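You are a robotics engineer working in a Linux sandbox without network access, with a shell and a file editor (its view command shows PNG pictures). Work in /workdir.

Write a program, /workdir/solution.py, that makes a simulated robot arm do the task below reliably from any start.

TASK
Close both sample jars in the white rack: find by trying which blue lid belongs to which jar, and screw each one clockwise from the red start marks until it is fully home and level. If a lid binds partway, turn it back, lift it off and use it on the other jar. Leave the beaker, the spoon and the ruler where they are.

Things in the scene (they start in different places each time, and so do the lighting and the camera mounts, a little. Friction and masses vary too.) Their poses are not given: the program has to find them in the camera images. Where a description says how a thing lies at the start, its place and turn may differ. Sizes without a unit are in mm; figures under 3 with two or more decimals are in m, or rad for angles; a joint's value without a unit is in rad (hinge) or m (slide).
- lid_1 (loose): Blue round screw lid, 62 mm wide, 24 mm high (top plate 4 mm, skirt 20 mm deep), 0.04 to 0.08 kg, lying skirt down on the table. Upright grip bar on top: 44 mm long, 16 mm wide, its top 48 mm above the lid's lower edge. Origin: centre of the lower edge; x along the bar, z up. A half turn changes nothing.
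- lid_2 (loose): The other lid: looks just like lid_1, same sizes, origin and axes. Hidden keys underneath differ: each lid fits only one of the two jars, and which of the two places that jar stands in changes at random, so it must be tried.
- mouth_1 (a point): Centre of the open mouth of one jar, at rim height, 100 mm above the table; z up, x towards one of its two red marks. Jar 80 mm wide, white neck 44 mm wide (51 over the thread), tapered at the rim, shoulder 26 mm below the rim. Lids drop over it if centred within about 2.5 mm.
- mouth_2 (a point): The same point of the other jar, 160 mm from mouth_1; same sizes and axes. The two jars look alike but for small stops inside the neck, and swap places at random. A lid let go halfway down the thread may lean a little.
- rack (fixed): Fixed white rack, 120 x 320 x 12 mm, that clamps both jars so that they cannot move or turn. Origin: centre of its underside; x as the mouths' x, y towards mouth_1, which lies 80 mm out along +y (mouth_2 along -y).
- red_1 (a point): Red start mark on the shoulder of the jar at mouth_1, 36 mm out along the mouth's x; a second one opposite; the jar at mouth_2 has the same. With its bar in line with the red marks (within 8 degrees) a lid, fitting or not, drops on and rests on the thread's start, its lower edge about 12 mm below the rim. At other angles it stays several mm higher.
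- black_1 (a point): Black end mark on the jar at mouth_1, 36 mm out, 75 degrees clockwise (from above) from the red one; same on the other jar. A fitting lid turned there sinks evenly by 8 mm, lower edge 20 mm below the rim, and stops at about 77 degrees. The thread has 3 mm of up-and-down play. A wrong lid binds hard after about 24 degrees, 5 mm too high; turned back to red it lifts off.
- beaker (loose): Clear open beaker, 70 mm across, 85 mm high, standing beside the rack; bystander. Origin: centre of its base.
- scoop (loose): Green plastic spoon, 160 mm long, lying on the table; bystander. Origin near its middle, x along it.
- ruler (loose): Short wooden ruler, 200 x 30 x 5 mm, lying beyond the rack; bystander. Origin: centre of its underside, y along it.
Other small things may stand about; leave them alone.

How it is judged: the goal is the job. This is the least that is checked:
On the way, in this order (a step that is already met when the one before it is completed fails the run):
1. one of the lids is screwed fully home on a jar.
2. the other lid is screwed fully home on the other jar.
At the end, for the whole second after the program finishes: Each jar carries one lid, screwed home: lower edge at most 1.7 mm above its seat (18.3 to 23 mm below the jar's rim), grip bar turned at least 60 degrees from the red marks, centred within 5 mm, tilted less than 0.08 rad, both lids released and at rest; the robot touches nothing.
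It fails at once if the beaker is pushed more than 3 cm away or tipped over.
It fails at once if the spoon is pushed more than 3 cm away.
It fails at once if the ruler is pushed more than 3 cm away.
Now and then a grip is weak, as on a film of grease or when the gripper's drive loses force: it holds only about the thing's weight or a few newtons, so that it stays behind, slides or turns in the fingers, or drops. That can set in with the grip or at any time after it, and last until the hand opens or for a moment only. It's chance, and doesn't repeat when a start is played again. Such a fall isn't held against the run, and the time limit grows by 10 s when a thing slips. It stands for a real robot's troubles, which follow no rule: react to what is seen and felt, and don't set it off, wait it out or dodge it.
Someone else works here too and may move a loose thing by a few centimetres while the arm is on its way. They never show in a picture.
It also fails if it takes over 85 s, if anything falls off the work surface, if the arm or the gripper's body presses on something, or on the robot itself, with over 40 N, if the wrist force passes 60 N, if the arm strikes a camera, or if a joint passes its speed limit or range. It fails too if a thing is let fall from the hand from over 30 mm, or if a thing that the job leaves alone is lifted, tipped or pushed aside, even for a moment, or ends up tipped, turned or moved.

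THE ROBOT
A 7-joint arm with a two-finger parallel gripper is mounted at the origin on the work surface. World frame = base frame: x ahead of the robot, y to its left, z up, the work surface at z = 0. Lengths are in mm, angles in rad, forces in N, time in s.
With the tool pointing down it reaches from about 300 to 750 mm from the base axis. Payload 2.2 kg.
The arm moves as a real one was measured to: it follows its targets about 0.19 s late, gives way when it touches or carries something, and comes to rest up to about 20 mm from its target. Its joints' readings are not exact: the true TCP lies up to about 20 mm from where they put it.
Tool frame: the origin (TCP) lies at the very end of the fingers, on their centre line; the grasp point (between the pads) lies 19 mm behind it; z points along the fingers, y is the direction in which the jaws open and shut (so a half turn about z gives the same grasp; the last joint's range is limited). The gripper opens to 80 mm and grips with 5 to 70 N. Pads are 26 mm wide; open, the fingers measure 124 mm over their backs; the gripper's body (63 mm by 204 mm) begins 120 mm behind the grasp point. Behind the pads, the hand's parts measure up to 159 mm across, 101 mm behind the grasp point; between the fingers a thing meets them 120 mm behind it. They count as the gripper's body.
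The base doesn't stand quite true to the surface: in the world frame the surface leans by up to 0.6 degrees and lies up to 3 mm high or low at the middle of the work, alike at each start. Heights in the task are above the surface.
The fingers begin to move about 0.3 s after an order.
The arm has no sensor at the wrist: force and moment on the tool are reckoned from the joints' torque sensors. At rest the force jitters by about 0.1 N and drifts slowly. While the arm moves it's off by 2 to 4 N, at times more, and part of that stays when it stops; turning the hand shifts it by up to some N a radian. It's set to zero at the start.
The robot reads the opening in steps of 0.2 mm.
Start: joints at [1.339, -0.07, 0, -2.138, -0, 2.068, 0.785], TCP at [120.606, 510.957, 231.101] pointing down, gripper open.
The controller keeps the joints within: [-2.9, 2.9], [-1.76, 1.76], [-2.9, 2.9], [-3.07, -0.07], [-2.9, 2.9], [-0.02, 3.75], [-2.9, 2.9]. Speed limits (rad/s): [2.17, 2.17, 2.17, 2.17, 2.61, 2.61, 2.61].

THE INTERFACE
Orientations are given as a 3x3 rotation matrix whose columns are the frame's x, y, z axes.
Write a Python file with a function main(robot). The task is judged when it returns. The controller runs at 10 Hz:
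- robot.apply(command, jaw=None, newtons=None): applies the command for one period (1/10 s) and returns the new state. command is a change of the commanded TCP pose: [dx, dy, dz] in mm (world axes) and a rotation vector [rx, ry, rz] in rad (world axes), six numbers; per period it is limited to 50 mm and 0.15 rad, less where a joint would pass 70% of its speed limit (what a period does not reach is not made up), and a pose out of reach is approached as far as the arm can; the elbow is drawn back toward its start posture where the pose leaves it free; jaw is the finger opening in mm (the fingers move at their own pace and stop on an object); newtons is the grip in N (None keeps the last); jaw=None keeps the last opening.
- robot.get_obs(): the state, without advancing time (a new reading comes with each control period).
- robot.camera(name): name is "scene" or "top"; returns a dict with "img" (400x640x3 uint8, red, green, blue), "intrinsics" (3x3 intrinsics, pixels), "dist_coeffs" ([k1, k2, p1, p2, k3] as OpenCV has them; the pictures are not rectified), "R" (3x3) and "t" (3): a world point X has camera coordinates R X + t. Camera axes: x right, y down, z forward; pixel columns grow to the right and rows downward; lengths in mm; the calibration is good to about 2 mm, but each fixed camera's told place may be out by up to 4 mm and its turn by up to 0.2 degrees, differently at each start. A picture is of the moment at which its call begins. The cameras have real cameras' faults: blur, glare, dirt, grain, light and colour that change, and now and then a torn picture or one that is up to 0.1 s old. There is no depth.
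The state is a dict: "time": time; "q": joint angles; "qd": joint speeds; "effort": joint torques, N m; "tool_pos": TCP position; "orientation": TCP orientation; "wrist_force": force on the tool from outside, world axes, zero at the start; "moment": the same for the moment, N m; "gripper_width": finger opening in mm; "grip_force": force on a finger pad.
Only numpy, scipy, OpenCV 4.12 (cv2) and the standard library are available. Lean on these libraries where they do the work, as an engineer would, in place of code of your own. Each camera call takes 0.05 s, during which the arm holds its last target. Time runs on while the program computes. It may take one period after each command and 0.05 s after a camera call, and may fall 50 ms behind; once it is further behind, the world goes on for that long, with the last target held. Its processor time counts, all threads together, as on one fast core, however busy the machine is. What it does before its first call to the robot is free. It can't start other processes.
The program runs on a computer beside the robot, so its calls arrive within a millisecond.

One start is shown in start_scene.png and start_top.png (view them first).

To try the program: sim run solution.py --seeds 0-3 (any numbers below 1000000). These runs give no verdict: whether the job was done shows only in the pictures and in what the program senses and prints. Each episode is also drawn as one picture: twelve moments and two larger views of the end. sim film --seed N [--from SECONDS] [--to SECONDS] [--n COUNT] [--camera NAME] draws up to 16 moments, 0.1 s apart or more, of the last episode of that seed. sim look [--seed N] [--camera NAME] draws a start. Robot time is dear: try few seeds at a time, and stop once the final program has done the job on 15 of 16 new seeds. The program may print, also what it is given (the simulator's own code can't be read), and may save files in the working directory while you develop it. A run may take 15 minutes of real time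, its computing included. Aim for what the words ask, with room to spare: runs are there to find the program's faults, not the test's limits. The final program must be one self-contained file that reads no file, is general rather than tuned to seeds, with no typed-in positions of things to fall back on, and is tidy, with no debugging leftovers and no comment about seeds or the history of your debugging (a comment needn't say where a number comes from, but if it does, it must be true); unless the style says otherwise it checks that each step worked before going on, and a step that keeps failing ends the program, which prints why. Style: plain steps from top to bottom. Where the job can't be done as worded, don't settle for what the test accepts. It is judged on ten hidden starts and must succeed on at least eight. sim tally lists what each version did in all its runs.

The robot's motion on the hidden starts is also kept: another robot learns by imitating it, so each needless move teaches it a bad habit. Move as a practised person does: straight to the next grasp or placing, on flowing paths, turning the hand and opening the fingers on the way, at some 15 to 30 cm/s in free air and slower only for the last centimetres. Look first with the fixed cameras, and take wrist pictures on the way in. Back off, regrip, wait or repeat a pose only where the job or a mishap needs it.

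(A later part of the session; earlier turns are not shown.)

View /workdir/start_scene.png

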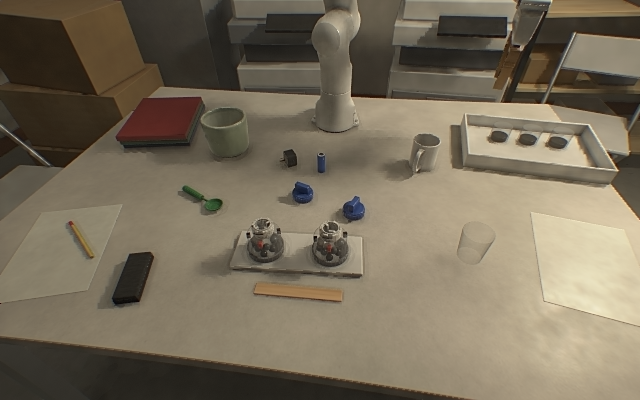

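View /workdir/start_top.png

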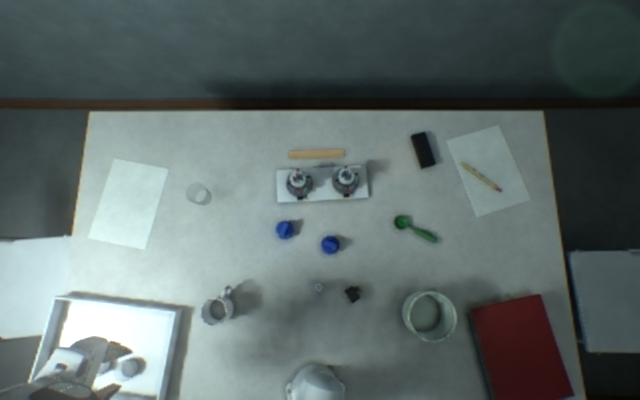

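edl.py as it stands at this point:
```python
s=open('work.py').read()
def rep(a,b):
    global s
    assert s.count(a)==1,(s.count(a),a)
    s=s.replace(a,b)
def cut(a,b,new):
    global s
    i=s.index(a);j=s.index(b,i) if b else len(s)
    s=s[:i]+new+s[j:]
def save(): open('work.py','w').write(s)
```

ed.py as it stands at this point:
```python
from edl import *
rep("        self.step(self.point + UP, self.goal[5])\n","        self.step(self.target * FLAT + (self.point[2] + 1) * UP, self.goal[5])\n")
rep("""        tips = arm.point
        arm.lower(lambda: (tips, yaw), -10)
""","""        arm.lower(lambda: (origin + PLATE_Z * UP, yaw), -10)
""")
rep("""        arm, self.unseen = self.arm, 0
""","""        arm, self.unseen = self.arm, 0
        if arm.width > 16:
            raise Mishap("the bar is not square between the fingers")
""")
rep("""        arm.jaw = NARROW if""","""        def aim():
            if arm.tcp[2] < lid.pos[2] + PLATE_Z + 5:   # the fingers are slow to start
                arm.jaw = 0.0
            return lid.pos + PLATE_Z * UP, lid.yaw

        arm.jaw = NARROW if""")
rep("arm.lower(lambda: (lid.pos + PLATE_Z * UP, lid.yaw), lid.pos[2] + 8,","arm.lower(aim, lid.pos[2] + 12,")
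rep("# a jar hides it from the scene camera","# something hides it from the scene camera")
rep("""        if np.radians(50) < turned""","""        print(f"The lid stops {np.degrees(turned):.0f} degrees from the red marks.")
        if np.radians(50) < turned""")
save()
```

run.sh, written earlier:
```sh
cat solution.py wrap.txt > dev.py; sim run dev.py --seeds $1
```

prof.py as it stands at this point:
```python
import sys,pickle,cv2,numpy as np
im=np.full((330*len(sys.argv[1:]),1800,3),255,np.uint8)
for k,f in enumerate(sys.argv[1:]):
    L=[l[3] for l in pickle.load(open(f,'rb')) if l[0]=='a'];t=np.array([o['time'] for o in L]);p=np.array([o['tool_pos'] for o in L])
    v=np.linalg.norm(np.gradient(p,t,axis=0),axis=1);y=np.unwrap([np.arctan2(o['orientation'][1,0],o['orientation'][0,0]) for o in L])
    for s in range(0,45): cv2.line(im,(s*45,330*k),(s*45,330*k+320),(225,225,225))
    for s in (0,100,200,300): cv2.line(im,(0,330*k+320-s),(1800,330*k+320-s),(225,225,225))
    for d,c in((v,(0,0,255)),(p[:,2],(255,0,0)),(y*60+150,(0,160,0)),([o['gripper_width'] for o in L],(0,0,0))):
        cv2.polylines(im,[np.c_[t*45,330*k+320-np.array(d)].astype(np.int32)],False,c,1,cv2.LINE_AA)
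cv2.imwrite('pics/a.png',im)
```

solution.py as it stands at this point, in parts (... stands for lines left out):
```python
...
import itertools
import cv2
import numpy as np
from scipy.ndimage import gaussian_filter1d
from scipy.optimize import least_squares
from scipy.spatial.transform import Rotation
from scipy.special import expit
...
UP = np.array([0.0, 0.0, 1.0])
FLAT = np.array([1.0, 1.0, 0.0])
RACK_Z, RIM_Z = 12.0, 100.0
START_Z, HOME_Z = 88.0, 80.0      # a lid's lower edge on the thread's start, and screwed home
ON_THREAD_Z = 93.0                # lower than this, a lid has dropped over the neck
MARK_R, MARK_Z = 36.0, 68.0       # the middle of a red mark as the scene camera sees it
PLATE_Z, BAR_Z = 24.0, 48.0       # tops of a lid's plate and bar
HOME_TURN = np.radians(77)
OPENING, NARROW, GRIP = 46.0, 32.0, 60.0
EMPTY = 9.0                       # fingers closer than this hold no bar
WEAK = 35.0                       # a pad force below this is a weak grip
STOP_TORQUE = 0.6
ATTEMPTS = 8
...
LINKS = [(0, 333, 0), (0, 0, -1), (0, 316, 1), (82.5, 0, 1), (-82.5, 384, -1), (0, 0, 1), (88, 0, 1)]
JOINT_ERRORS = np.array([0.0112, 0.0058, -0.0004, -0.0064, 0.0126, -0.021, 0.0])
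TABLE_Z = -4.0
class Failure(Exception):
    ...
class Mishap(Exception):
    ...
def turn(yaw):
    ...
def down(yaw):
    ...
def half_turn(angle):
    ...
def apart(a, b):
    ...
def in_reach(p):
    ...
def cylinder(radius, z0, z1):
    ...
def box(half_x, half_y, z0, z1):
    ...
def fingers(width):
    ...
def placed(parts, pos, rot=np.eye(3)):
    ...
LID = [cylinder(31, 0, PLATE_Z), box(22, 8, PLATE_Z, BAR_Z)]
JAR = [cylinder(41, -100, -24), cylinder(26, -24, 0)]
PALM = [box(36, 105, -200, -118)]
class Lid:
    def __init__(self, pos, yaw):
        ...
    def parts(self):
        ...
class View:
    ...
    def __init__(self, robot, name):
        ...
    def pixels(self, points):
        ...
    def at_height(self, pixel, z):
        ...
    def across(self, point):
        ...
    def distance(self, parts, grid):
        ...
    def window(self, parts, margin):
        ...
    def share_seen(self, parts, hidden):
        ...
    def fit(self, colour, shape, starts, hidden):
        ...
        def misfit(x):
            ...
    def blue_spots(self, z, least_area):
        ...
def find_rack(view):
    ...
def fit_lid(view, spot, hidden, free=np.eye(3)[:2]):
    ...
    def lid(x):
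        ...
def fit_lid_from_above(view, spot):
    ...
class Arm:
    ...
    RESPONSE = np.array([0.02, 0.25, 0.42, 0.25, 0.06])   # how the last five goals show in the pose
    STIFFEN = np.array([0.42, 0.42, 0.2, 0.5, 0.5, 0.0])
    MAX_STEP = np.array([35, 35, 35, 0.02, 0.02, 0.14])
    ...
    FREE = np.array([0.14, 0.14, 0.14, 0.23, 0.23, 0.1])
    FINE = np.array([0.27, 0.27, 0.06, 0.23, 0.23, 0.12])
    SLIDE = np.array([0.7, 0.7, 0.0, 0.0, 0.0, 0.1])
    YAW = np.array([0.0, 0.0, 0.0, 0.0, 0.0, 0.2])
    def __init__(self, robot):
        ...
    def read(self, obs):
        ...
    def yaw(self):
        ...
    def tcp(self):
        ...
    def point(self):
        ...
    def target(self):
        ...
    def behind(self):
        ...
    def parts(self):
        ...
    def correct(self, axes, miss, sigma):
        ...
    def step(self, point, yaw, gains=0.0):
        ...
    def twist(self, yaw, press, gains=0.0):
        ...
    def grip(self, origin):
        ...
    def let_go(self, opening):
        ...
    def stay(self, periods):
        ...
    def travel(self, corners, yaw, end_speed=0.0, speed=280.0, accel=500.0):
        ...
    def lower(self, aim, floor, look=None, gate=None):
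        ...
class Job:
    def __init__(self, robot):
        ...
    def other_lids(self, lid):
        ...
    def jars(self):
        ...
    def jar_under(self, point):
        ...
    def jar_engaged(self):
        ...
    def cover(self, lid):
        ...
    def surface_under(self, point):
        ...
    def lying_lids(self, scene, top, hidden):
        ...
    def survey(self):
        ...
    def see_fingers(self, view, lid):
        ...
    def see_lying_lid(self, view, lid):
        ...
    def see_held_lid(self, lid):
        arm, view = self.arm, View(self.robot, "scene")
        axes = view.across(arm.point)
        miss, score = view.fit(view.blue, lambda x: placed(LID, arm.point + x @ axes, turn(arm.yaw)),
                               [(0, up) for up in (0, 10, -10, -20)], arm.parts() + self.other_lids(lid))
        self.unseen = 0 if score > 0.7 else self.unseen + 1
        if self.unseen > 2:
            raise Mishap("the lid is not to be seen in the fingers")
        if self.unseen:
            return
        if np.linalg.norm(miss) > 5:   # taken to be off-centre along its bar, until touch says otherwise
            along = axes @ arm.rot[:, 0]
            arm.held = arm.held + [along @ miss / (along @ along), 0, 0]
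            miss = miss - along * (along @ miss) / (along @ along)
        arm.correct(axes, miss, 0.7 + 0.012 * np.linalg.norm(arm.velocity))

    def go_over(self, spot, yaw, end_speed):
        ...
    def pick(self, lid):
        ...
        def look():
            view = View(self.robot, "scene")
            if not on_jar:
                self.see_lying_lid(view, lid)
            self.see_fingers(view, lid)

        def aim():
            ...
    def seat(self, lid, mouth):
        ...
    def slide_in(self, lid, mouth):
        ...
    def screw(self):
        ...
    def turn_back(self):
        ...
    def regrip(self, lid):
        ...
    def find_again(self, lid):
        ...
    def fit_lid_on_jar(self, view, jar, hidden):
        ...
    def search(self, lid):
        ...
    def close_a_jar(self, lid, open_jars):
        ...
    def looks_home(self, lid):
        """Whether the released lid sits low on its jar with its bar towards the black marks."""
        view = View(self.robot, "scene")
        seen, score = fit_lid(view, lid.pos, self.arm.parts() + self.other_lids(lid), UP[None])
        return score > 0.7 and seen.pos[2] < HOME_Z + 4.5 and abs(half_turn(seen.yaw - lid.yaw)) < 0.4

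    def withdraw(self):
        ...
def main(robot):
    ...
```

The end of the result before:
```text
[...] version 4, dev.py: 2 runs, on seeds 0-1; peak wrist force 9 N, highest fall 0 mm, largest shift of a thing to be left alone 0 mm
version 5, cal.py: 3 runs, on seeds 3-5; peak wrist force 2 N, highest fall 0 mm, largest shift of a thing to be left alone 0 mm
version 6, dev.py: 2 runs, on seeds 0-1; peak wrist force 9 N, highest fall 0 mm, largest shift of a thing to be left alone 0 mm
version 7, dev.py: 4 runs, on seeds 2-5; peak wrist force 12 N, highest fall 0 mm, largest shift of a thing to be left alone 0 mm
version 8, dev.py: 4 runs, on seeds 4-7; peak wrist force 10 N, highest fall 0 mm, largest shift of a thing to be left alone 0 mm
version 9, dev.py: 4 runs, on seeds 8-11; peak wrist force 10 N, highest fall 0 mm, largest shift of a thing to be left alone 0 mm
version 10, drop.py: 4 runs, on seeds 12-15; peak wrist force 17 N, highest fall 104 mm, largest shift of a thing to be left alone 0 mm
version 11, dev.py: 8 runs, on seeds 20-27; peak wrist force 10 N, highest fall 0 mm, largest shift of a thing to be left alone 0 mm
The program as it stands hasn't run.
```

```bash
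cd /workdir && sed -n 296,506p work.py
```

```text
    @property
    def behind(self):
        """How far the pose falls short of where it should be by now."""
        return self.RESPONSE @ self.goals - self.pose

    def parts(self):
        return placed(fingers(self.width) + PALM, self.tcp, self.rot)

    def correct(self, axes, miss, sigma):
        """Kalman update of `error`: the point was found `miss` further along the axes."""
        axes, cov = np.atleast_2d(axes), self.cov + np.diag([1.0, 1.0, 0.02])
        gain = cov @ axes.T @ np.linalg.inv(axes @ cov @ axes.T + sigma ** 2 * np.eye(len(axes)))
        self.error = self.error + gain @ np.atleast_1d(miss)
        self.cov = cov - gain @ axes @ cov

    def step(self, point, yaw, gains=0.0):
        """One control period towards a point and a yaw."""
        self.goal = np.r_[point - self.error - down(yaw) @ self.held, 0, 0, yaw]
        change = np.clip(self.goal + self.trim + self.STIFFEN * self.behind - self.order, -self.MAX_STEP, self.MAX_STEP)
        old, new = (Rotation.from_rotvec(order[3:] * FLAT) * Rotation.from_rotvec(order[5] * UP)
                    for order in (self.order, self.order + change))
        self.read(self.robot.apply(np.r_[change[:3], (new * old.inv()).as_rotvec()], self.jaw, GRIP))
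        self.order, self.goals = self.order + change, np.vstack([self.goal, self.goals[:-1]])
        self.trim = self.trim + gains * self.behind
        if self.holding and self.width < EMPTY:
            raise Mishap("the lid slipped out of the fingers")
        if self.holding and self.squeeze < WEAK:
            self.slipped = True
            if self.point[2] < RIM_Z + 3:   # low enough to be set down at once
                raise Mishap("the grip went weak")

    def twist(self, yaw, press, gains=0.0):
        """One period of turning, pressing down a little and otherwise going where the thread leads."""
        self.step((self.point + self.target) / 2 * FLAT + (self.point[2] - press) * UP, yaw, gains)

    def grip(self, origin):
        """Close the fingers on a lid's bar and steer the lid's origin from then on."""
        self.jaw = 0.0
        self.step(self.target * FLAT + (self.point[2] + 1) * UP, self.goal[5])
        for _ in range(15):
            width = self.width
            self.stay(1)
            if self.width < 25 and abs(self.width - width) < 0.5:
                break
        print(self.time, "grip", self.width, round(self.squeeze), self.point - origin)  #DEBUG
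        if self.width > 25:
            raise Mishap("the fingers closed on something other than the bar")
        self.held = self.rot.T @ (origin - self.tcp) * [1, 0, 1]
        self.holding, self.slipped = True, False
        self.cov = self.cov + np.diag([4.0, 4.0, 0.0])
        if self.width < EMPTY or self.squeeze < WEAK:
            raise Mishap("the fingers have no firm hold of the bar")

    def let_go(self, opening):
        self.holding, self.held, self.jaw = False, np.zeros(3), opening
        self.cov = self.cov + np.diag([9.0, 9.0, 0.0])
        self.step(self.point, self.yaw)
        for _ in range(15):
            if self.width > 22:
                return
            self.stay(1)
        raise Failure("the fingers do not open")

    def stay(self, periods):
        for _ in range(periods):
            self.step(self.target, self.goal[5])

    def travel(self, corners, yaw, end_speed=0.0, speed=280.0, accel=500.0):
        """Follow straight legs with rounded corners, turning the hand on the way."""
        corners = np.array([self.target, *corners])
        ends = np.r_[0, np.cumsum(np.linalg.norm(np.diff(corners, axis=0), axis=1) + 1e-3)]
        along = np.linspace(0, ends[-1], int(ends[-1]) + 3)
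        path = np.transpose([np.interp(along, ends, c) for c in corners.T])
        path = np.pad(path, ((90, 90), (0, 0)), "reflect", reflect_type="odd")
        path = gaussian_filter1d(path, 22, axis=0)[90:-90]
        s = np.r_[0, np.cumsum(np.linalg.norm(np.diff(path, axis=0), axis=1) + 1e-6)]
        yaw0, lift = self.goal[5], self.lift
        speed = min(speed, max(s[-1], 20) / (abs(yaw - yaw0) + 1e-6))
        v = np.minimum(speed, np.sqrt(np.minimum(2 * accel * s, end_speed ** 2 + 2 * accel * (s[-1] - s))))
        t = np.r_[0, np.cumsum(2 * np.diff(s) / (v[1:] + v[:-1]))]
        for now in np.linspace(0, t[-1], int(np.ceil(t[-1] * 10)) + 1)[1:]:
            share = np.interp(now / t[-1], [0.1, 0.97], [0, 1])
            self.step(np.array([np.interp(now, t, c) for c in path.T]),
                      yaw0 + (yaw - yaw0) * share * share * (3 - 2 * share), self.FREE)
            if abs(self.lift - lift) > 18:
                raise Mishap("the hand caught on something")

    def lower(self, aim, floor, look=None, gate=None):
        """Go down onto aim() = (point, yaw) until something is felt.

        Above the height `gate` it looks as it goes, and passes the gate only when in line.
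        """
        forces, waited = [self.lift], 0
        for n in range(100):
            if look and n % 3 == 1 and self.point[2] > gate:
                look()
            spot, yaw = aim()
            off = apart(spot, self.point) + 25 * abs(yaw - self.yaw)
            sink = np.clip(0.2 * (self.target[2] - spot[2]), 2.4, 8.0)
            if gate and waited < 15 and self.point[2] > gate - 5 and off > 2 + 0.12 * (self.target[2] - spot[2]):
                sink = np.clip(0.25 * (self.target[2] - gate), 0.3, sink)
                waited += 1
            shift = (spot - self.target) * FLAT
            shift *= min(1.0, 12.0 / (np.linalg.norm(shift) + 1e-9))
            self.step(self.target + shift - sink * UP, self.goal[5] + np.clip(yaw - self.goal[5], -0.1, 0.1),
                      self.FINE * (self.point[2] > spot[2] - 3))
            print("      %.2f" % self.time, self.point - spot, "F %.1f b %.1f" % (self.lift - np.median(forces), self.behind[2])) if VERB else 0  #DEBUG
            push = self.lift - np.median(forces)
            if push > 8 or (self.velocity[2] > -7 and (push > 2.5 and self.behind[2] < -1.5 or self.behind[2] < -9)):
                return
            forces.append(self.lift)
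            if self.point[2] < floor:
                break
        raise Mishap("nothing was felt where it should have been")


# ------------------------------------------------------------------ the job

class Job:
    def __init__(self, robot):
        self.robot, self.arm = robot, Arm(robot)
        self.mouths, self.red_yaw, self.lids = [], 0.0, []
        self.top_to_scene = np.zeros(3)   # how the two cameras disagree about a place
        self.unseen = 0   # pictures in a row in which the held lid was not found

    def other_lids(self, lid):
        return [part for other in self.lids if other is not lid for part in other.parts()]

    def jars(self):
        return [part for mouth in self.mouths for part in placed(JAR, mouth)]

    def jar_under(self, point):
        return next((i for i, mouth in enumerate(self.mouths) if apart(mouth, point) < 25), None)

    def jar_engaged(self):
        """The jar over whose neck the held lid has dropped, if any."""
        return self.jar_under(self.arm.point) if self.arm.point[2] < ON_THREAD_Z else None

    def cover(self, lid):
        """All that may hide a lid, or the fingers next to it, from the scene camera."""
        return self.other_lids(lid) + (self.jars() if self.jar_under(lid.pos) is None else [])

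    def surface_under(self, point):
        x, y, _ = turn(-self.red_yaw) @ (point - np.mean(self.mouths, axis=0))
        return point * FLAT + (RACK_Z if abs(x) < 60 and abs(y) < 160 else 0.0) * UP

    def lying_lids(self, scene, top, hidden):
        """The lids on the table or the rack, best match first."""
        fits = []
        for spot in top.blue_spots(0, 100):
            rough, rough_score = fit_lid_from_above(top, self.surface_under(spot))
            lid, score = fit_lid(scene, rough.pos + self.top_to_scene, self.jars() + hidden)
            print("   lying", rough.pos, round(rough.yaw, 2), round(rough_score, 2), lid.pos, round(lid.yaw, 2), round(score, 2))  #DEBUG
            if score > 0.8 and apart(lid.pos, rough.pos) < 25:
                self.top_to_scene = lid.pos - rough.pos
                fits.append((score, lid))
            elif rough_score > 0.8:   # something hides it from the scene camera
                fits.append((rough_score - 0.2, Lid(rough.pos + self.top_to_scene, rough.yaw)))
        return [lid for _, lid in sorted(fits, key=lambda fit: -fit[0])]

    def survey(self):
        """Find the jars and the lids, and settle which lid goes first."""
        racks = []
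        for _ in range(8):
            scene = View(self.robot, "scene")
            racks += [rack for rack in [find_rack(scene)] if rack is not None]
            if len(racks) < 3:
                continue
            *centre, self.red_yaw = np.median(racks, axis=0)
            self.mouths = [centre + turn(self.red_yaw) @ [0, y, 0] for y in (80, -80)]
            found = self.lying_lids(scene, View(self.robot, "top"), [])[:2]
            if len(found) == 2 and apart(found[0].pos, found[1].pos) > 55:
                break
        else:
            raise Failure("the two jars and the two lids are not all to be seen")
        # The nearer lid goes first, unless a closed jar would hide the other from the camera.
        closed = self.jars() + [part for m in self.mouths for part in placed(LID, m * FLAT + HOME_Z * UP)]
        self.lids = sorted(found, key=lambda lid: (min(scene.share_seen(lid.parts(), closed), 0.6),
                                                   apart(lid.pos, self.arm.tcp)))
        print("jars", self.mouths, self.red_yaw, [(l.pos, round(float(l.yaw), 2)) for l in self.lids], self.top_to_scene)  #DEBUG

    def see_fingers(self, view, lid):
        arm = self.arm
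        if view.share_seen(lid.parts(), arm.parts()) < 0.98:   # against blue, the tips look short
            return
        axes, parts = view.across(arm.tcp), fingers(arm.width)
        miss, score = view.fit(view.orange, lambda x: placed(parts, arm.tcp + x @ axes, arm.rot),
                               list(itertools.product((0, -10, 10), repeat=2)),
                               self.cover(lid) + placed(PALM, arm.tcp, arm.rot))
        print("   fingers", miss, round(score, 2), "err", arm.error)  #DEBUG
        if score > 0.65:
            arm.correct(axes, miss, 1.0 + 0.012 * np.linalg.norm(arm.velocity))

    def see_lying_lid(self, view, lid):
        """Follow a lid on the table, which may have been moved."""
        hidden = self.cover(lid) + self.arm.parts()
        clear = view.share_seen(lid.parts(), self.arm.parts()) > 0.95
        shift, score = view.fit(view.blue, lambda x: placed(lid.parts(), np.r_[x, 0]), [(0, 0)], hidden)
        print("   lid", shift, round(score, 2), clear)  #DEBUG
        if score > 0.8 and np.linalg.norm(shift) < 10:
            if clear and view.share_seen(lid.parts(), hidden) > 0.6:
                lid.pos = lid.pos + np.r_[shift, 0]
            return
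        spots = [spot for spot in view.blue_spots(lid.pos[2], 40) if apart(spot, lid.pos) < 80]
        seen, score = max((fit_lid(view, spot, hidden) for spot in spots + [lid.pos]), key=lambda fit: fit[1])
        print("   lid moved", seen.pos - lid.pos, half_turn(seen.yaw - lid.yaw), round(score, 2))  #DEBUG
        if score > 0.8 and apart(seen.pos, lid.pos) > 8:
            lid.pos = seen.pos
            if view.share_seen(seen.parts(), self.arm.parts()) > 0.9:
                lid.yaw += half_turn(seen.yaw - lid.yaw)
```

```bash
cd /workdir && cat > ed.py <<'EOF'
from edl import *
rep('''    def see_lying_lid(self, view, lid):
        """Follow a lid on the table, which may have been moved."""
        hidden = self.cover(lid) + self.arm.parts()
        clear = view.share_seen(lid.parts(), self.arm.parts()) > 0.95
''','''    def see_lying_lid(self, view, lid):
        """Follow a lid on the table, which may have been moved."""
        hidden = self.cover(lid) + self.arm.parts()
        clear = view.share_seen(lid.parts(), self.arm.parts()) > 0.95
''')
rep('''        miss, score = view.fit(view.blue, lambda x: placed(LID, arm.point + x @ axes, turn(arm.yaw)),
                               [(0, up) for up in (0, 10, -10, -20)], arm.parts() + self.other_lids(lid))
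        print("   held", miss, round(score, 2), "err", arm.error, "at", arm.point)  #DEBUG
        self.unseen = 0 if score > 0.7 else self.unseen + 1
''','''        lid.pos, lid.yaw = arm.point, arm.yaw

        def fit():
            return view.fit(view.blue, lambda x: placed(lid.parts(), x @ axes),
                            [(0, up) for up in (0, 10, -10, -20)], arm.parts() + self.other_lids(lid))

        miss, score = fit()
        other = next(other for other in self.lids if other is not lid)
        if score < 0.85 and self.jar_under(other.pos) is None:   # it may have been moved to behind this one
            print("   retrack", miss, round(score, 2))  #DEBUG
            self.see_lying_lid(view, other)
            miss, score = fit()
        print("   held", miss, round(score, 2), "err", arm.error, "at", arm.point)  #DEBUG
        self.unseen = 0 if score > 0.65 else self.unseen + 1
''')
rep("return score > 0.7 and seen.pos[2] < HOME_Z + 4.5","return score > 0.6 and seen.pos[2] < HOME_Z + 4.5")
save()
EOF
python3 ed.py; grep -n "lid\.pos\b" work.py | sed -n 1,80p
```

```text
436:        return self.other_lids(lid) + (self.jars() if self.jar_under(lid.pos) is None else [])
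448:            print("   lying", rough.pos, round(rough.yaw, 2), round(rough_score, 2), lid.pos, round(lid.yaw, 2), round(score, 2))  #DEBUG
449:            if score > 0.8 and apart(lid.pos, rough.pos) < 25:
450:                self.top_to_scene = lid.pos - rough.pos
474:                                                   apart(lid.pos, self.arm.tcp)))
497:                lid.pos = lid.pos + np.r_[shift, 0]
499:        spots = [spot for spot in view.blue_spots(lid.pos[2], 40) if apart(spot, lid.pos) < 80]
500:        seen, score = max((fit_lid(view, spot, hidden) for spot in spots + [lid.pos]), key=lambda fit: fit[1])
501:        print("   lid moved", seen.pos - lid.pos, half_turn(seen.yaw - lid.yaw), round(score, 2))  #DEBUG
502:        if score > 0.8 and apart(seen.pos, lid.pos) > 8:
503:            lid.pos = seen.pos
510:        lid.pos, lid.yaw = arm.point, arm.yaw
538:        passes_lid = any(lid.pos[2] > 50 and apart(p, lid.pos) < 90 for lid in self.lids for p in line)
548:        arm, on_jar = self.arm, self.jar_under(lid.pos) is not None
552:            mid_range = np.arctan2(lid.pos[1], lid.pos[0]) + np.pi / 4   # of the last joint
563:            if arm.tcp[2] < lid.pos[2] + PLATE_Z + 5:   # the fingers are slow to start
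565:            return lid.pos + PLATE_Z * UP, lid.yaw
567:        arm.jaw = NARROW if any(25 < apart(lid.pos, mouth) < 100 for mouth in self.mouths) else OPENING
568:        self.go_over(lid.pos + (BAR_Z + 48) * UP, lid.yaw, 80)
569:        arm.lower(aim, lid.pos[2] + 12, look, lid.pos[2] + BAR_Z + 6)
570:        high = arm.tcp[2] - lid.pos[2] - PLATE_Z
574:        if lid.pos[2] == 0 and abs(high) < 6:
576:        lid.pos = lid.pos * FLAT + (arm.tcp[2] - PLATE_Z) * UP
578:            lid.resting_place = lid.pos
579:        arm.grip(lid.pos)
678:        lid.pos, lid.yaw = seen.pos, seen.yaw
704:        jars = sorted(open_jars, key=lambda jar: apart(self.mouths[jar], lid.pos))
722:                    lid.pos, lid.yaw = self.mouths[jar] * FLAT + HOME_Z * UP, self.red_yaw - HOME_TURN
737:        seen, score = fit_lid(view, lid.pos, self.arm.parts() + self.other_lids(lid), UP[None])
738:        s2, _ = fit_lid(view, lid.pos, self.arm.parts())  #DEBUG
739:        print("FINAL z %.1f yaw %.0f s %.2f" % (seen.pos[2], np.degrees(half_turn(self.red_yaw - seen.yaw - 1) + 1), score), s2.pos - lid.pos)  #DEBUG
```

```bash
cd /workdir && cat > ed.py <<'EOF'
from edl import *
rep('''    def see_lying_lid(self, view, lid):
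        """Follow a lid on the table, which may have been moved."""
        hidden = self.cover(lid) + self.arm.parts()
''','''    def see_lying_lid(self, view, lid, hidden):
        """Follow a lid on the table, which may have been moved."""
        hidden = hidden + self.arm.parts()
''')
rep("self.see_lying_lid(view, lid)\n","self.see_lying_lid(view, lid, self.cover(lid))\n")
rep("        lid.pos, lid.yaw = arm.point, arm.yaw\n\n        def fit():","        held = Lid(arm.point, arm.yaw).parts()\n\n        def fit():")
rep("lambda x: placed(lid.parts(), x @ axes)","lambda x: placed(held, x @ axes)")
rep("self.see_lying_lid(view, other)\n","self.see_lying_lid(view, other, self.jars() + held)\n")
save()
EOF
python3 ed.py; sh run.sh 27 | grep -v -e 'fingers.*err' -e lying -e drawn
```

```text
seed 27: ran (39.9 s)
  peaks (forces smoothed over 0.04 s; joint_speed as a share of its limit): {'wrist_N': 10.23, 'joint_speed': 0.57}; upsets: ['lid_1 was moved 32 mm at 2.2 s']
  printed:
    jars [array([610.1,  79.8, 100. ]), array([597.3, -79.7, 100. ])] -0.07990107245837971 [(array([466.6, -94. ,   0. ]), 1.55), (array([484.7,  -1.4,   0. ]), 0.24)] [5.1 4.1 0. ]
       lid [0.2 0.1] 0.94 True
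       lid [0.  0.1] 0.94 True
       lid [-1.  -0.1] 0.91 False
    5.25 TOUCH [467.8 -93.1  22.4] high -1.6 raw -1.1 [ 2.1  1.  -0.5]
    5.75 grip 13.770000000000001 61 [ 3.9  0.6 24.4]
    Mishap: the grip went weak.
       at 6.85 [495.5 -89.2 101.4] 15.453 7.657511309004406
    10.95 grip 15.453 9 [ 3.   0.1 24.7]
    Mishap: the fingers have no firm hold of the bar.
       at 10.95 [469.5 -95.6  -0.4] 15.453 9.243411789648235
    12.65 grip 12.852 60 [ 2.7 -0.1 24.4]
       held [-0.9 -1.3] 0.94 err [3.7 1.4 1. ] at [583.6 -80.3 142.7]
       held [-0.4 -1.7] 0.94 err [5.2 1.1 1. ] at [595.9 -81.7 117. ]
       held [-0.1  0.2] 0.95 err [7.4 1.5 1. ] at [601.1 -81.6 112.2]
       held [-0.2  0.3] 0.94 err [7.2 1.4 1. ] at [597.4 -80.3 104.2]
    16.35 SEAT [ -0.1  -0.1 -12.1] [7.  1.2 1. ]
    17.35 STOP 35.4 [596.5 -81.3  85.7] [-0.7 -1.4 -2.2]
    The lid stops 35 degrees from the red marks.
       retrack [-0.7  0.2] 0.7
       lid [-28.4  20.9] 0.91 True
       lid moved [-29.1  22.6   0. ] 0.3193066297756264 0.93
       held [-0.2  1.2] 0.9 err [7.  1.2 1. ] at [602.   70.2 143.4]
       held [-0.4  0.6] 0.92 err [6.6 1.1 1. ] at [603.5  74.6 125.6]
       held [0.2 0.3] 0.92 err [6.3 0.8 1. ] at [609.3  81.3 114.7]
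       held [-0.1  0.7] 0.91 err [6.  0.9 1. ] at [611.4  78.1 109. ]
    21.95 SEAT [  0.7  -1.7 -11.7] [5.5 0.8 1. ]
    24.25 STOP 82.7 [611.1  79.1  81.2] [ 0.3  0.9 -7.1]
    The lid stops 83 degrees from the red marks.
       lid [ 3.1 -3. ] 0.93 True
       lid [ 0. -0.] 0.92 True
       lid [-1.4 -1.6] 0.92 True
    29.1 TOUCH [458.4  16.4  23.9] high -0.1 raw -1.1 [7.3 0.6 1. ]
    29.7 grip 14.687999999999999 19 [ 3.2  0.1 24.5]
    Mishap: the fingers have no firm hold of the bar.
       at 29.7 [458.2  15.2  -0. ] 14.687999999999999 19.203031702542148
    31.2 grip 12.852 60 [ 3.1  0.6 24. ]
       held [1.2 0.8] 0.94 err [7.3 0.6 1.1] at [588.8 -76.1 137.8]
       held [ 0.4 -0.2] 0.95 err [6.4 1.2 1.1] at [594.8 -80.  119.3]
       held [-0.2  0.1] 0.93 err [6.5 1.7 1.1] at [598.2 -81.5 114.9]
       held [-0.3  0.3] 0.95 err [6.4 1.5 1.1] at [596.6 -80.  104.9]
    34.7 SEAT [  0.7  -0.3 -11.5] [6.2 1.3 1.1]
    36.9 STOP 81.2 [598.6 -79.4  81.2] [ 0.6  0.6 -7.4]
    The lid stops 81 degrees from the red marks.
    FINAL z 78.1 yaw 78 s 0.89 [ 1.9 -0.9  0. ]
    FINAL z 77.8 yaw 79 s 0.93 [2.  1.4 0. ]
    Both jars are closed.
    data/r_219869_12901.pkl
1 run
```

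```bash
cd /workdir && grep -v '#DEBUG' work.py > solution.py && python3 - <<'EOF'
import ast,re,collections
s=open('solution.py').read(); t=ast.parse(s)
names=collections.Counter(re.findall(r'[A-Za-z_]\w*',s))
print([n.id for n in ast.walk(t) if isinstance(n,ast.Name) and names[n.id]==1 and isinstance(n.ctx,ast.Store)])
print([n.name for n in ast.walk(t) if isinstance(n,(ast.FunctionDef,ast.ClassDef)) and names[n.name]==1])
print([n.attr for n in ast.walk(t) if isinstance(n,ast.Attribute) and isinstance(n.ctx,ast.Store) and names[n.attr]==1])
print(max(map(len,s.splitlines())), len(s.splitlines()), 'VERB' in s, 'seed' in s, '.time' in s)
EOF
grep -n print solution.py; sim run solution.py --seeds 100-103
```

```text
[]
['main']
[]
120 743 False False False
611:        print(f"The lid stops {np.degrees(turned):.0f} degrees from the red marks.")
711:                print(f"Mishap: {mishap}.")
736:                print("A lid does not look home; screwing it on again.")
741:        print("Both jars are closed.")
743:        print(f"Stopped: {reason}.")
seed 100: ran (31.2 s)
  peaks (forces smoothed over 0.04 s; joint_speed as a share of its limit): {'wrist_N': 8.8, 'joint_speed': 0.5}
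  printed:
    The lid stops 31 degrees from the red marks.
    The lid stops 80 degrees from the red marks.
    The lid stops 79 degrees from the red marks.
    Both jars are closed.
seed 101: ran (33.85 s)
  peaks (forces smoothed over 0.04 s; joint_speed as a share of its limit): {'wrist_N': 8.71, 'joint_speed': 0.63}
  printed:
    Mishap: the fingers have no firm hold of the bar.
    Mishap: the fingers have no firm hold of the bar.
    The lid stops 30 degrees from the red marks.
    The lid stops 75 degrees from the red marks.
    The lid stops 79 degrees from the red marks.
    Both jars are closed.
seed 102: ran (25.45 s)
  peaks (forces smoothed over 0.04 s; joint_speed as a share of its limit): {'wrist_N': 6.35, 'joint_speed': 0.52}; upsets: ['lid_1 was moved 26 mm at 2.8 s']
  printed:
    The lid stops 79 degrees from the red marks.
    The lid stops 79 degrees from the red marks.
    Both jars are closed.
seed 103: ran (30.7 s)
  peaks (forces smoothed over 0.04 s; joint_speed as a share of its limit): {'wrist_N': 8.36, 'joint_speed': 0.49}; upsets: ['lid_1 was moved 18 mm at 2.2 s']
  printed:
    The lid stops 32 degrees from the red marks.
    The lid stops 79 degrees from the red marks.
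    The lid stops 79 degrees from the red marks.
    Both jars are closed.
seed 100 drawn, picture: /workdir/pics/film_54_100.png
seed 101 drawn, picture: /workdir/pics/film_54_101.png
seed 102 drawn, picture: /workdir/pics/film_54_102.png
seed 103 drawn, picture: /workdir/pics/film_54_103.png
4 run
```

View /workdir/pics/film_54_101.png

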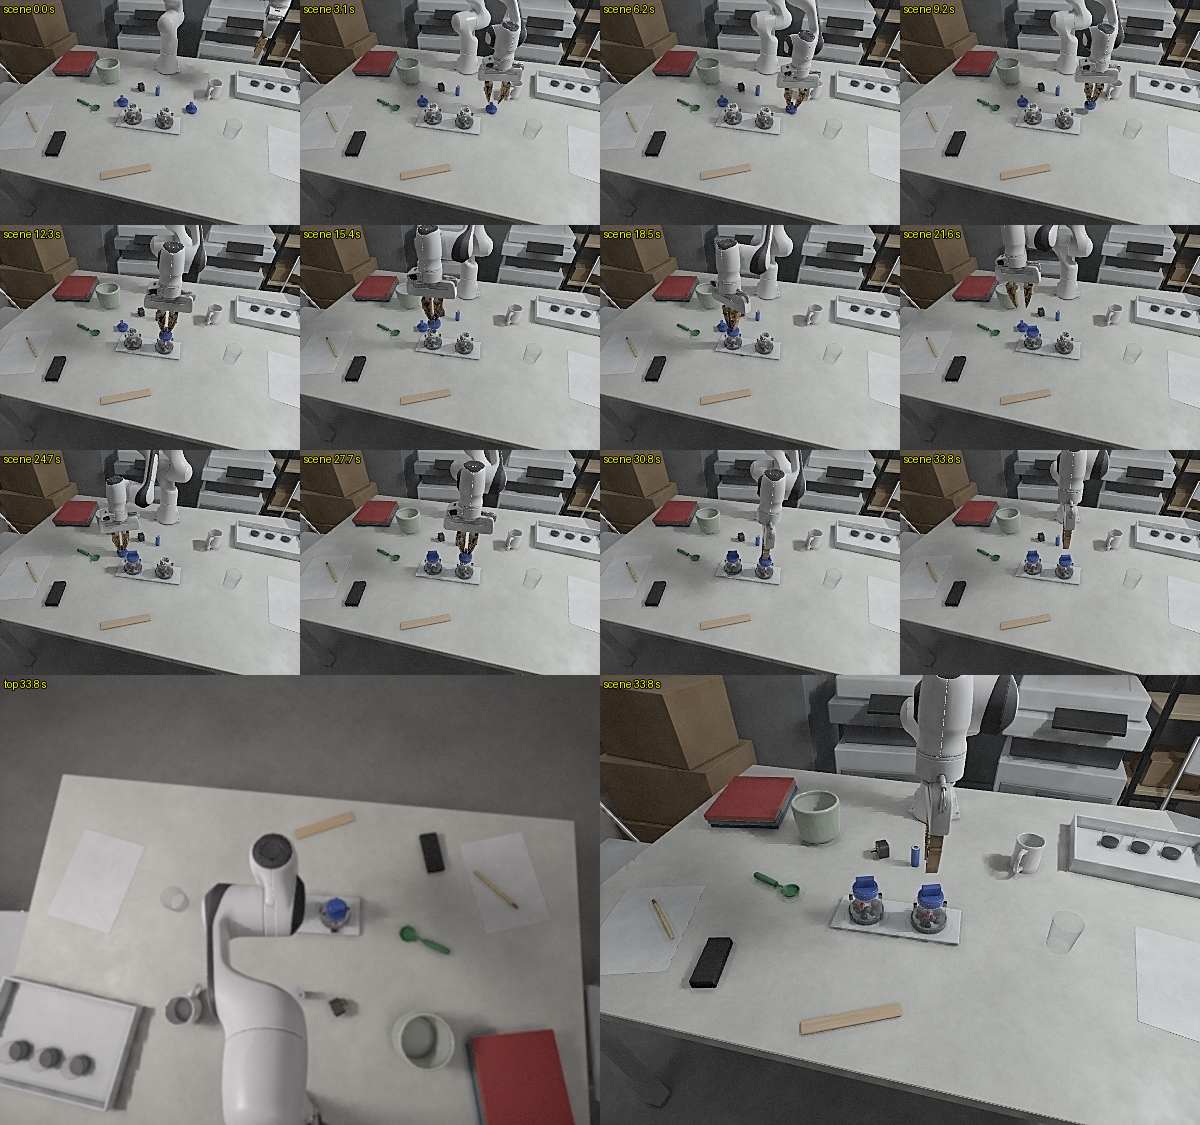

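```bash
cd /workdir && sim run solution.py --seeds 104-109
```

```text
seed 104: ran (25.9 s)
  peaks (forces smoothed over 0.04 s; joint_speed as a share of its limit): {'wrist_N': 7.69, 'joint_speed': 0.62}
  printed:
    The lid stops 79 degrees from the red marks.
    The lid stops 79 degrees from the red marks.
    Both jars are closed.
seed 105: ran (28.7 s)
  peaks (forces smoothed over 0.04 s; joint_speed as a share of its limit): {'wrist_N': 8.4, 'joint_speed': 0.7}; upsets: ['lid_1 was moved 29 mm at 16.9 s']
  printed:
    Mishap: the grip went weak.
    Mishap: the fingers have no firm hold of the bar.
    The lid stops 77 degrees from the red marks.
    The lid stops 77 degrees from the red marks.
    Both jars are closed.
seed 106: ran (30.6 s)
  peaks (forces smoothed over 0.04 s; joint_speed as a share of its limit): {'wrist_N': 7.75, 'joint_speed': 0.5}
  printed:
    The lid stops 33 degrees from the red marks.
    The lid stops 81 degrees from the red marks.
    The lid stops 81 degrees from the red marks.
    Both jars are closed.
seed 107: ran (30.6 s)
  peaks (forces smoothed over 0.04 s; joint_speed as a share of its limit): {'wrist_N': 7.63, 'joint_speed': 0.54}
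  printed:
    The lid stops 30 degrees from the red marks.
    The lid stops 79 degrees from the red marks.
    The lid stops 79 degrees from the red marks.
    Both jars are closed.
seed 108: ran (30.7 s)
  peaks (forces smoothed over 0.04 s; joint_speed as a share of its limit): {'wrist_N': 6.26, 'joint_speed': 0.51}; upsets: ['lid_1 was moved 27 mm at 2.1 s']
  printed:
    The lid stops 29 degrees from the red marks.
    The lid stops 79 degrees from the red marks.
    The lid stops 79 degrees from the red marks.
    Both jars are closed.
seed 109: ran (26.85 s)
  peaks (forces smoothed over 0.04 s; joint_speed as a share of its limit): {'wrist_N': 7.74, 'joint_speed': 0.48}
  printed:
    The lid stops 82 degrees from the red marks.
    The lid stops 79 degrees from the red marks.
    Both jars are closed.
seed 104 drawn, picture: /workdir/pics/film_60_104.png
seed 105 drawn, picture: /workdir/pics/film_60_105.png
seed 106 drawn, picture: /workdir/pics/film_60_106.png
seed 107 drawn, picture: /workdir/pics/film_60_107.png
seed 108 drawn, picture: /workdir/pics/film_60_108.png
seed 109 drawn, picture: /workdir/pics/film_60_109.png
6 run
```

```bash
cd /workdir && sim run solution.py --seeds 110-115
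```

```text
seed 110: ran (32.05 s)
  peaks (forces smoothed over 0.04 s; joint_speed as a share of its limit): {'wrist_N': 8.44, 'joint_speed': 0.51}
  printed:
    The lid stops 36 degrees from the red marks.
    The lid stops 81 degrees from the red marks.
    The lid stops 82 degrees from the red marks.
    Both jars are closed.
seed 111: ran (25.2 s)
  peaks (forces smoothed over 0.04 s; joint_speed as a share of its limit): {'wrist_N': 7.02, 'joint_speed': 0.57}
  printed:
    The lid stops 80 degrees from the red marks.
    The lid stops 80 degrees from the red marks.
    Both jars are closed.
seed 112: ran (27.4 s)
  peaks (forces smoothed over 0.04 s; joint_speed as a share of its limit): {'wrist_N': 10.42, 'joint_speed': 0.56}
  printed:
    The lid stops 79 degrees from the red marks.
    Mishap: the fingers have no firm hold of the bar.
    The lid stops 83 degrees from the red marks.
    Both jars are closed.
seed 113: ran (27.6 s)
  peaks (forces smoothed over 0.04 s; joint_speed as a share of its limit): {'wrist_N': 10.05, 'joint_speed': 0.34}
  printed:
    The lid stops 67 degrees from the red marks.
    Mishap: the lid stopped short of the black marks.
    The lid stops 79 degrees from the red marks.
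    The lid stops 79 degrees from the red marks.
    Both jars are closed.
seed 114: ran (24.85 s)
  peaks (forces smoothed over 0.04 s; joint_speed as a share of its limit): {'wrist_N': 7.62, 'joint_speed': 0.58}
  printed:
    The lid stops 79 degrees from the red marks.
    The lid stops 79 degrees from the red marks.
    Both jars are closed.
seed 115: ran (25.9 s)
  peaks (forces smoothed over 0.04 s; joint_speed as a share of its limit): {'wrist_N': 8.63, 'joint_speed': 0.67}
  printed:
    The lid stops 80 degrees from the red marks.
    The lid stops 79 degrees from the red marks.
    Both jars are closed.
seed 110 drawn, picture: /workdir/pics/film_66_110.png
seed 111 drawn, picture: /workdir/pics/film_66_111.png
seed 112 drawn, picture: /workdir/pics/film_66_112.png
seed 113 drawn, picture: /workdir/pics/film_66_113.png
seed 114 drawn, picture: /workdir/pics/film_66_114.png
seed 115 drawn, picture: /workdir/pics/film_66_115.png
6 run
```

```bash
cd /workdir && python3 - <<'EOF'
import cv2,glob,numpy as np
t=[]
for s in range(100,116):
    im=cv2.imread(glob.glob(f'pics/film_*_{s}.png')[0])[675:,600:]
    f=im.astype(int); m=((f[...,0]-(f[...,1]+f[...,2])/2)>25).astype(np.uint8); m[:170]=0; m[330:]=0; m[:,:150]=0; m[:,480:]=0
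    n,_,st,c=cv2.connectedComponentsWithStats(m); k=np.argsort(-st[1:,4])[:2]+1
    x,y=c[k].mean(0).astype(int)
    cr=cv2.resize(im[y-45:y+45,x-70:x+70],None,fx=2.7,fy=2.7,interpolation=cv2.INTER_CUBIC)
    cv2.putText(cr,str(s),(4,20),0,.7,(0,255,255),2); t.append(cr)
cv2.imwrite('pics/a.png',np.vstack([np.hstack(t[i:i+4]) for i in range(0,16,4)]))
EOF
sim tally | tail -4
```

View /workdir/pics/a.png

```text
version 10, drop.py: 4 runs, on seeds 12-15; peak wrist force 17 N, highest fall 104 mm, largest shift of a thing to be left alone 0 mm
version 11, dev.py: 8 runs, on seeds 20-27; peak wrist force 10 N, highest fall 0 mm, largest shift of a thing to be left alone 0 mm
version 12, dev.py: 1 runs, on seeds 27; peak wrist force 10 N, highest fall 0 mm, largest shift of a thing to be left alone 0 mm
version 13, solution.py as it stands: 16 runs, on seeds 100-115; peak wrist force 10 N, highest fall 0 mm, largest shift of a thing to be left alone 0 mm
```

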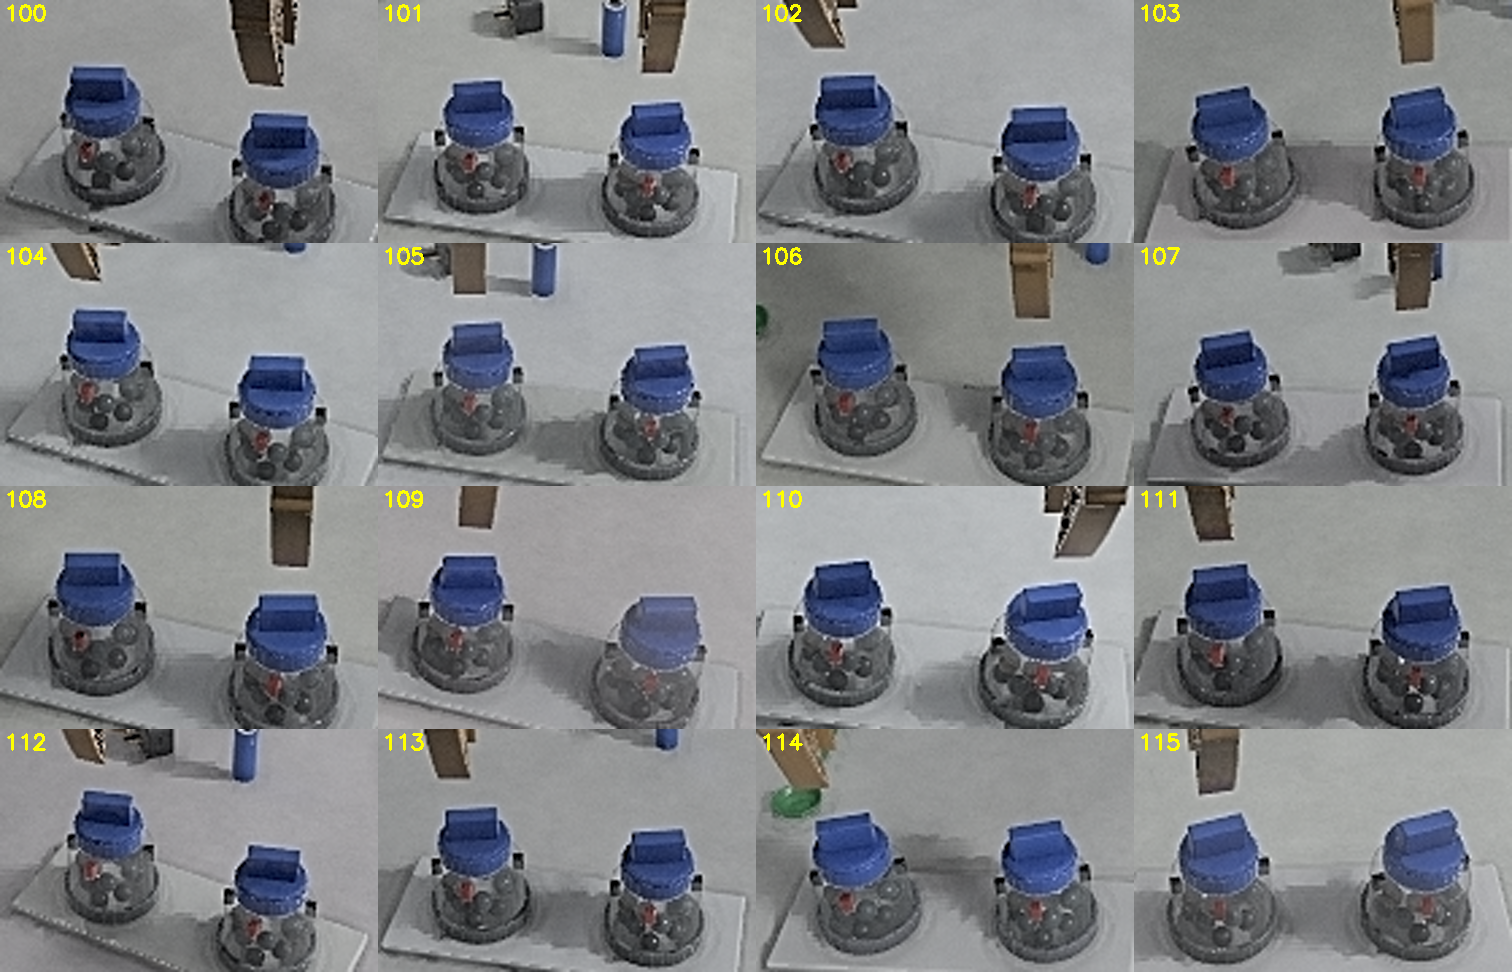

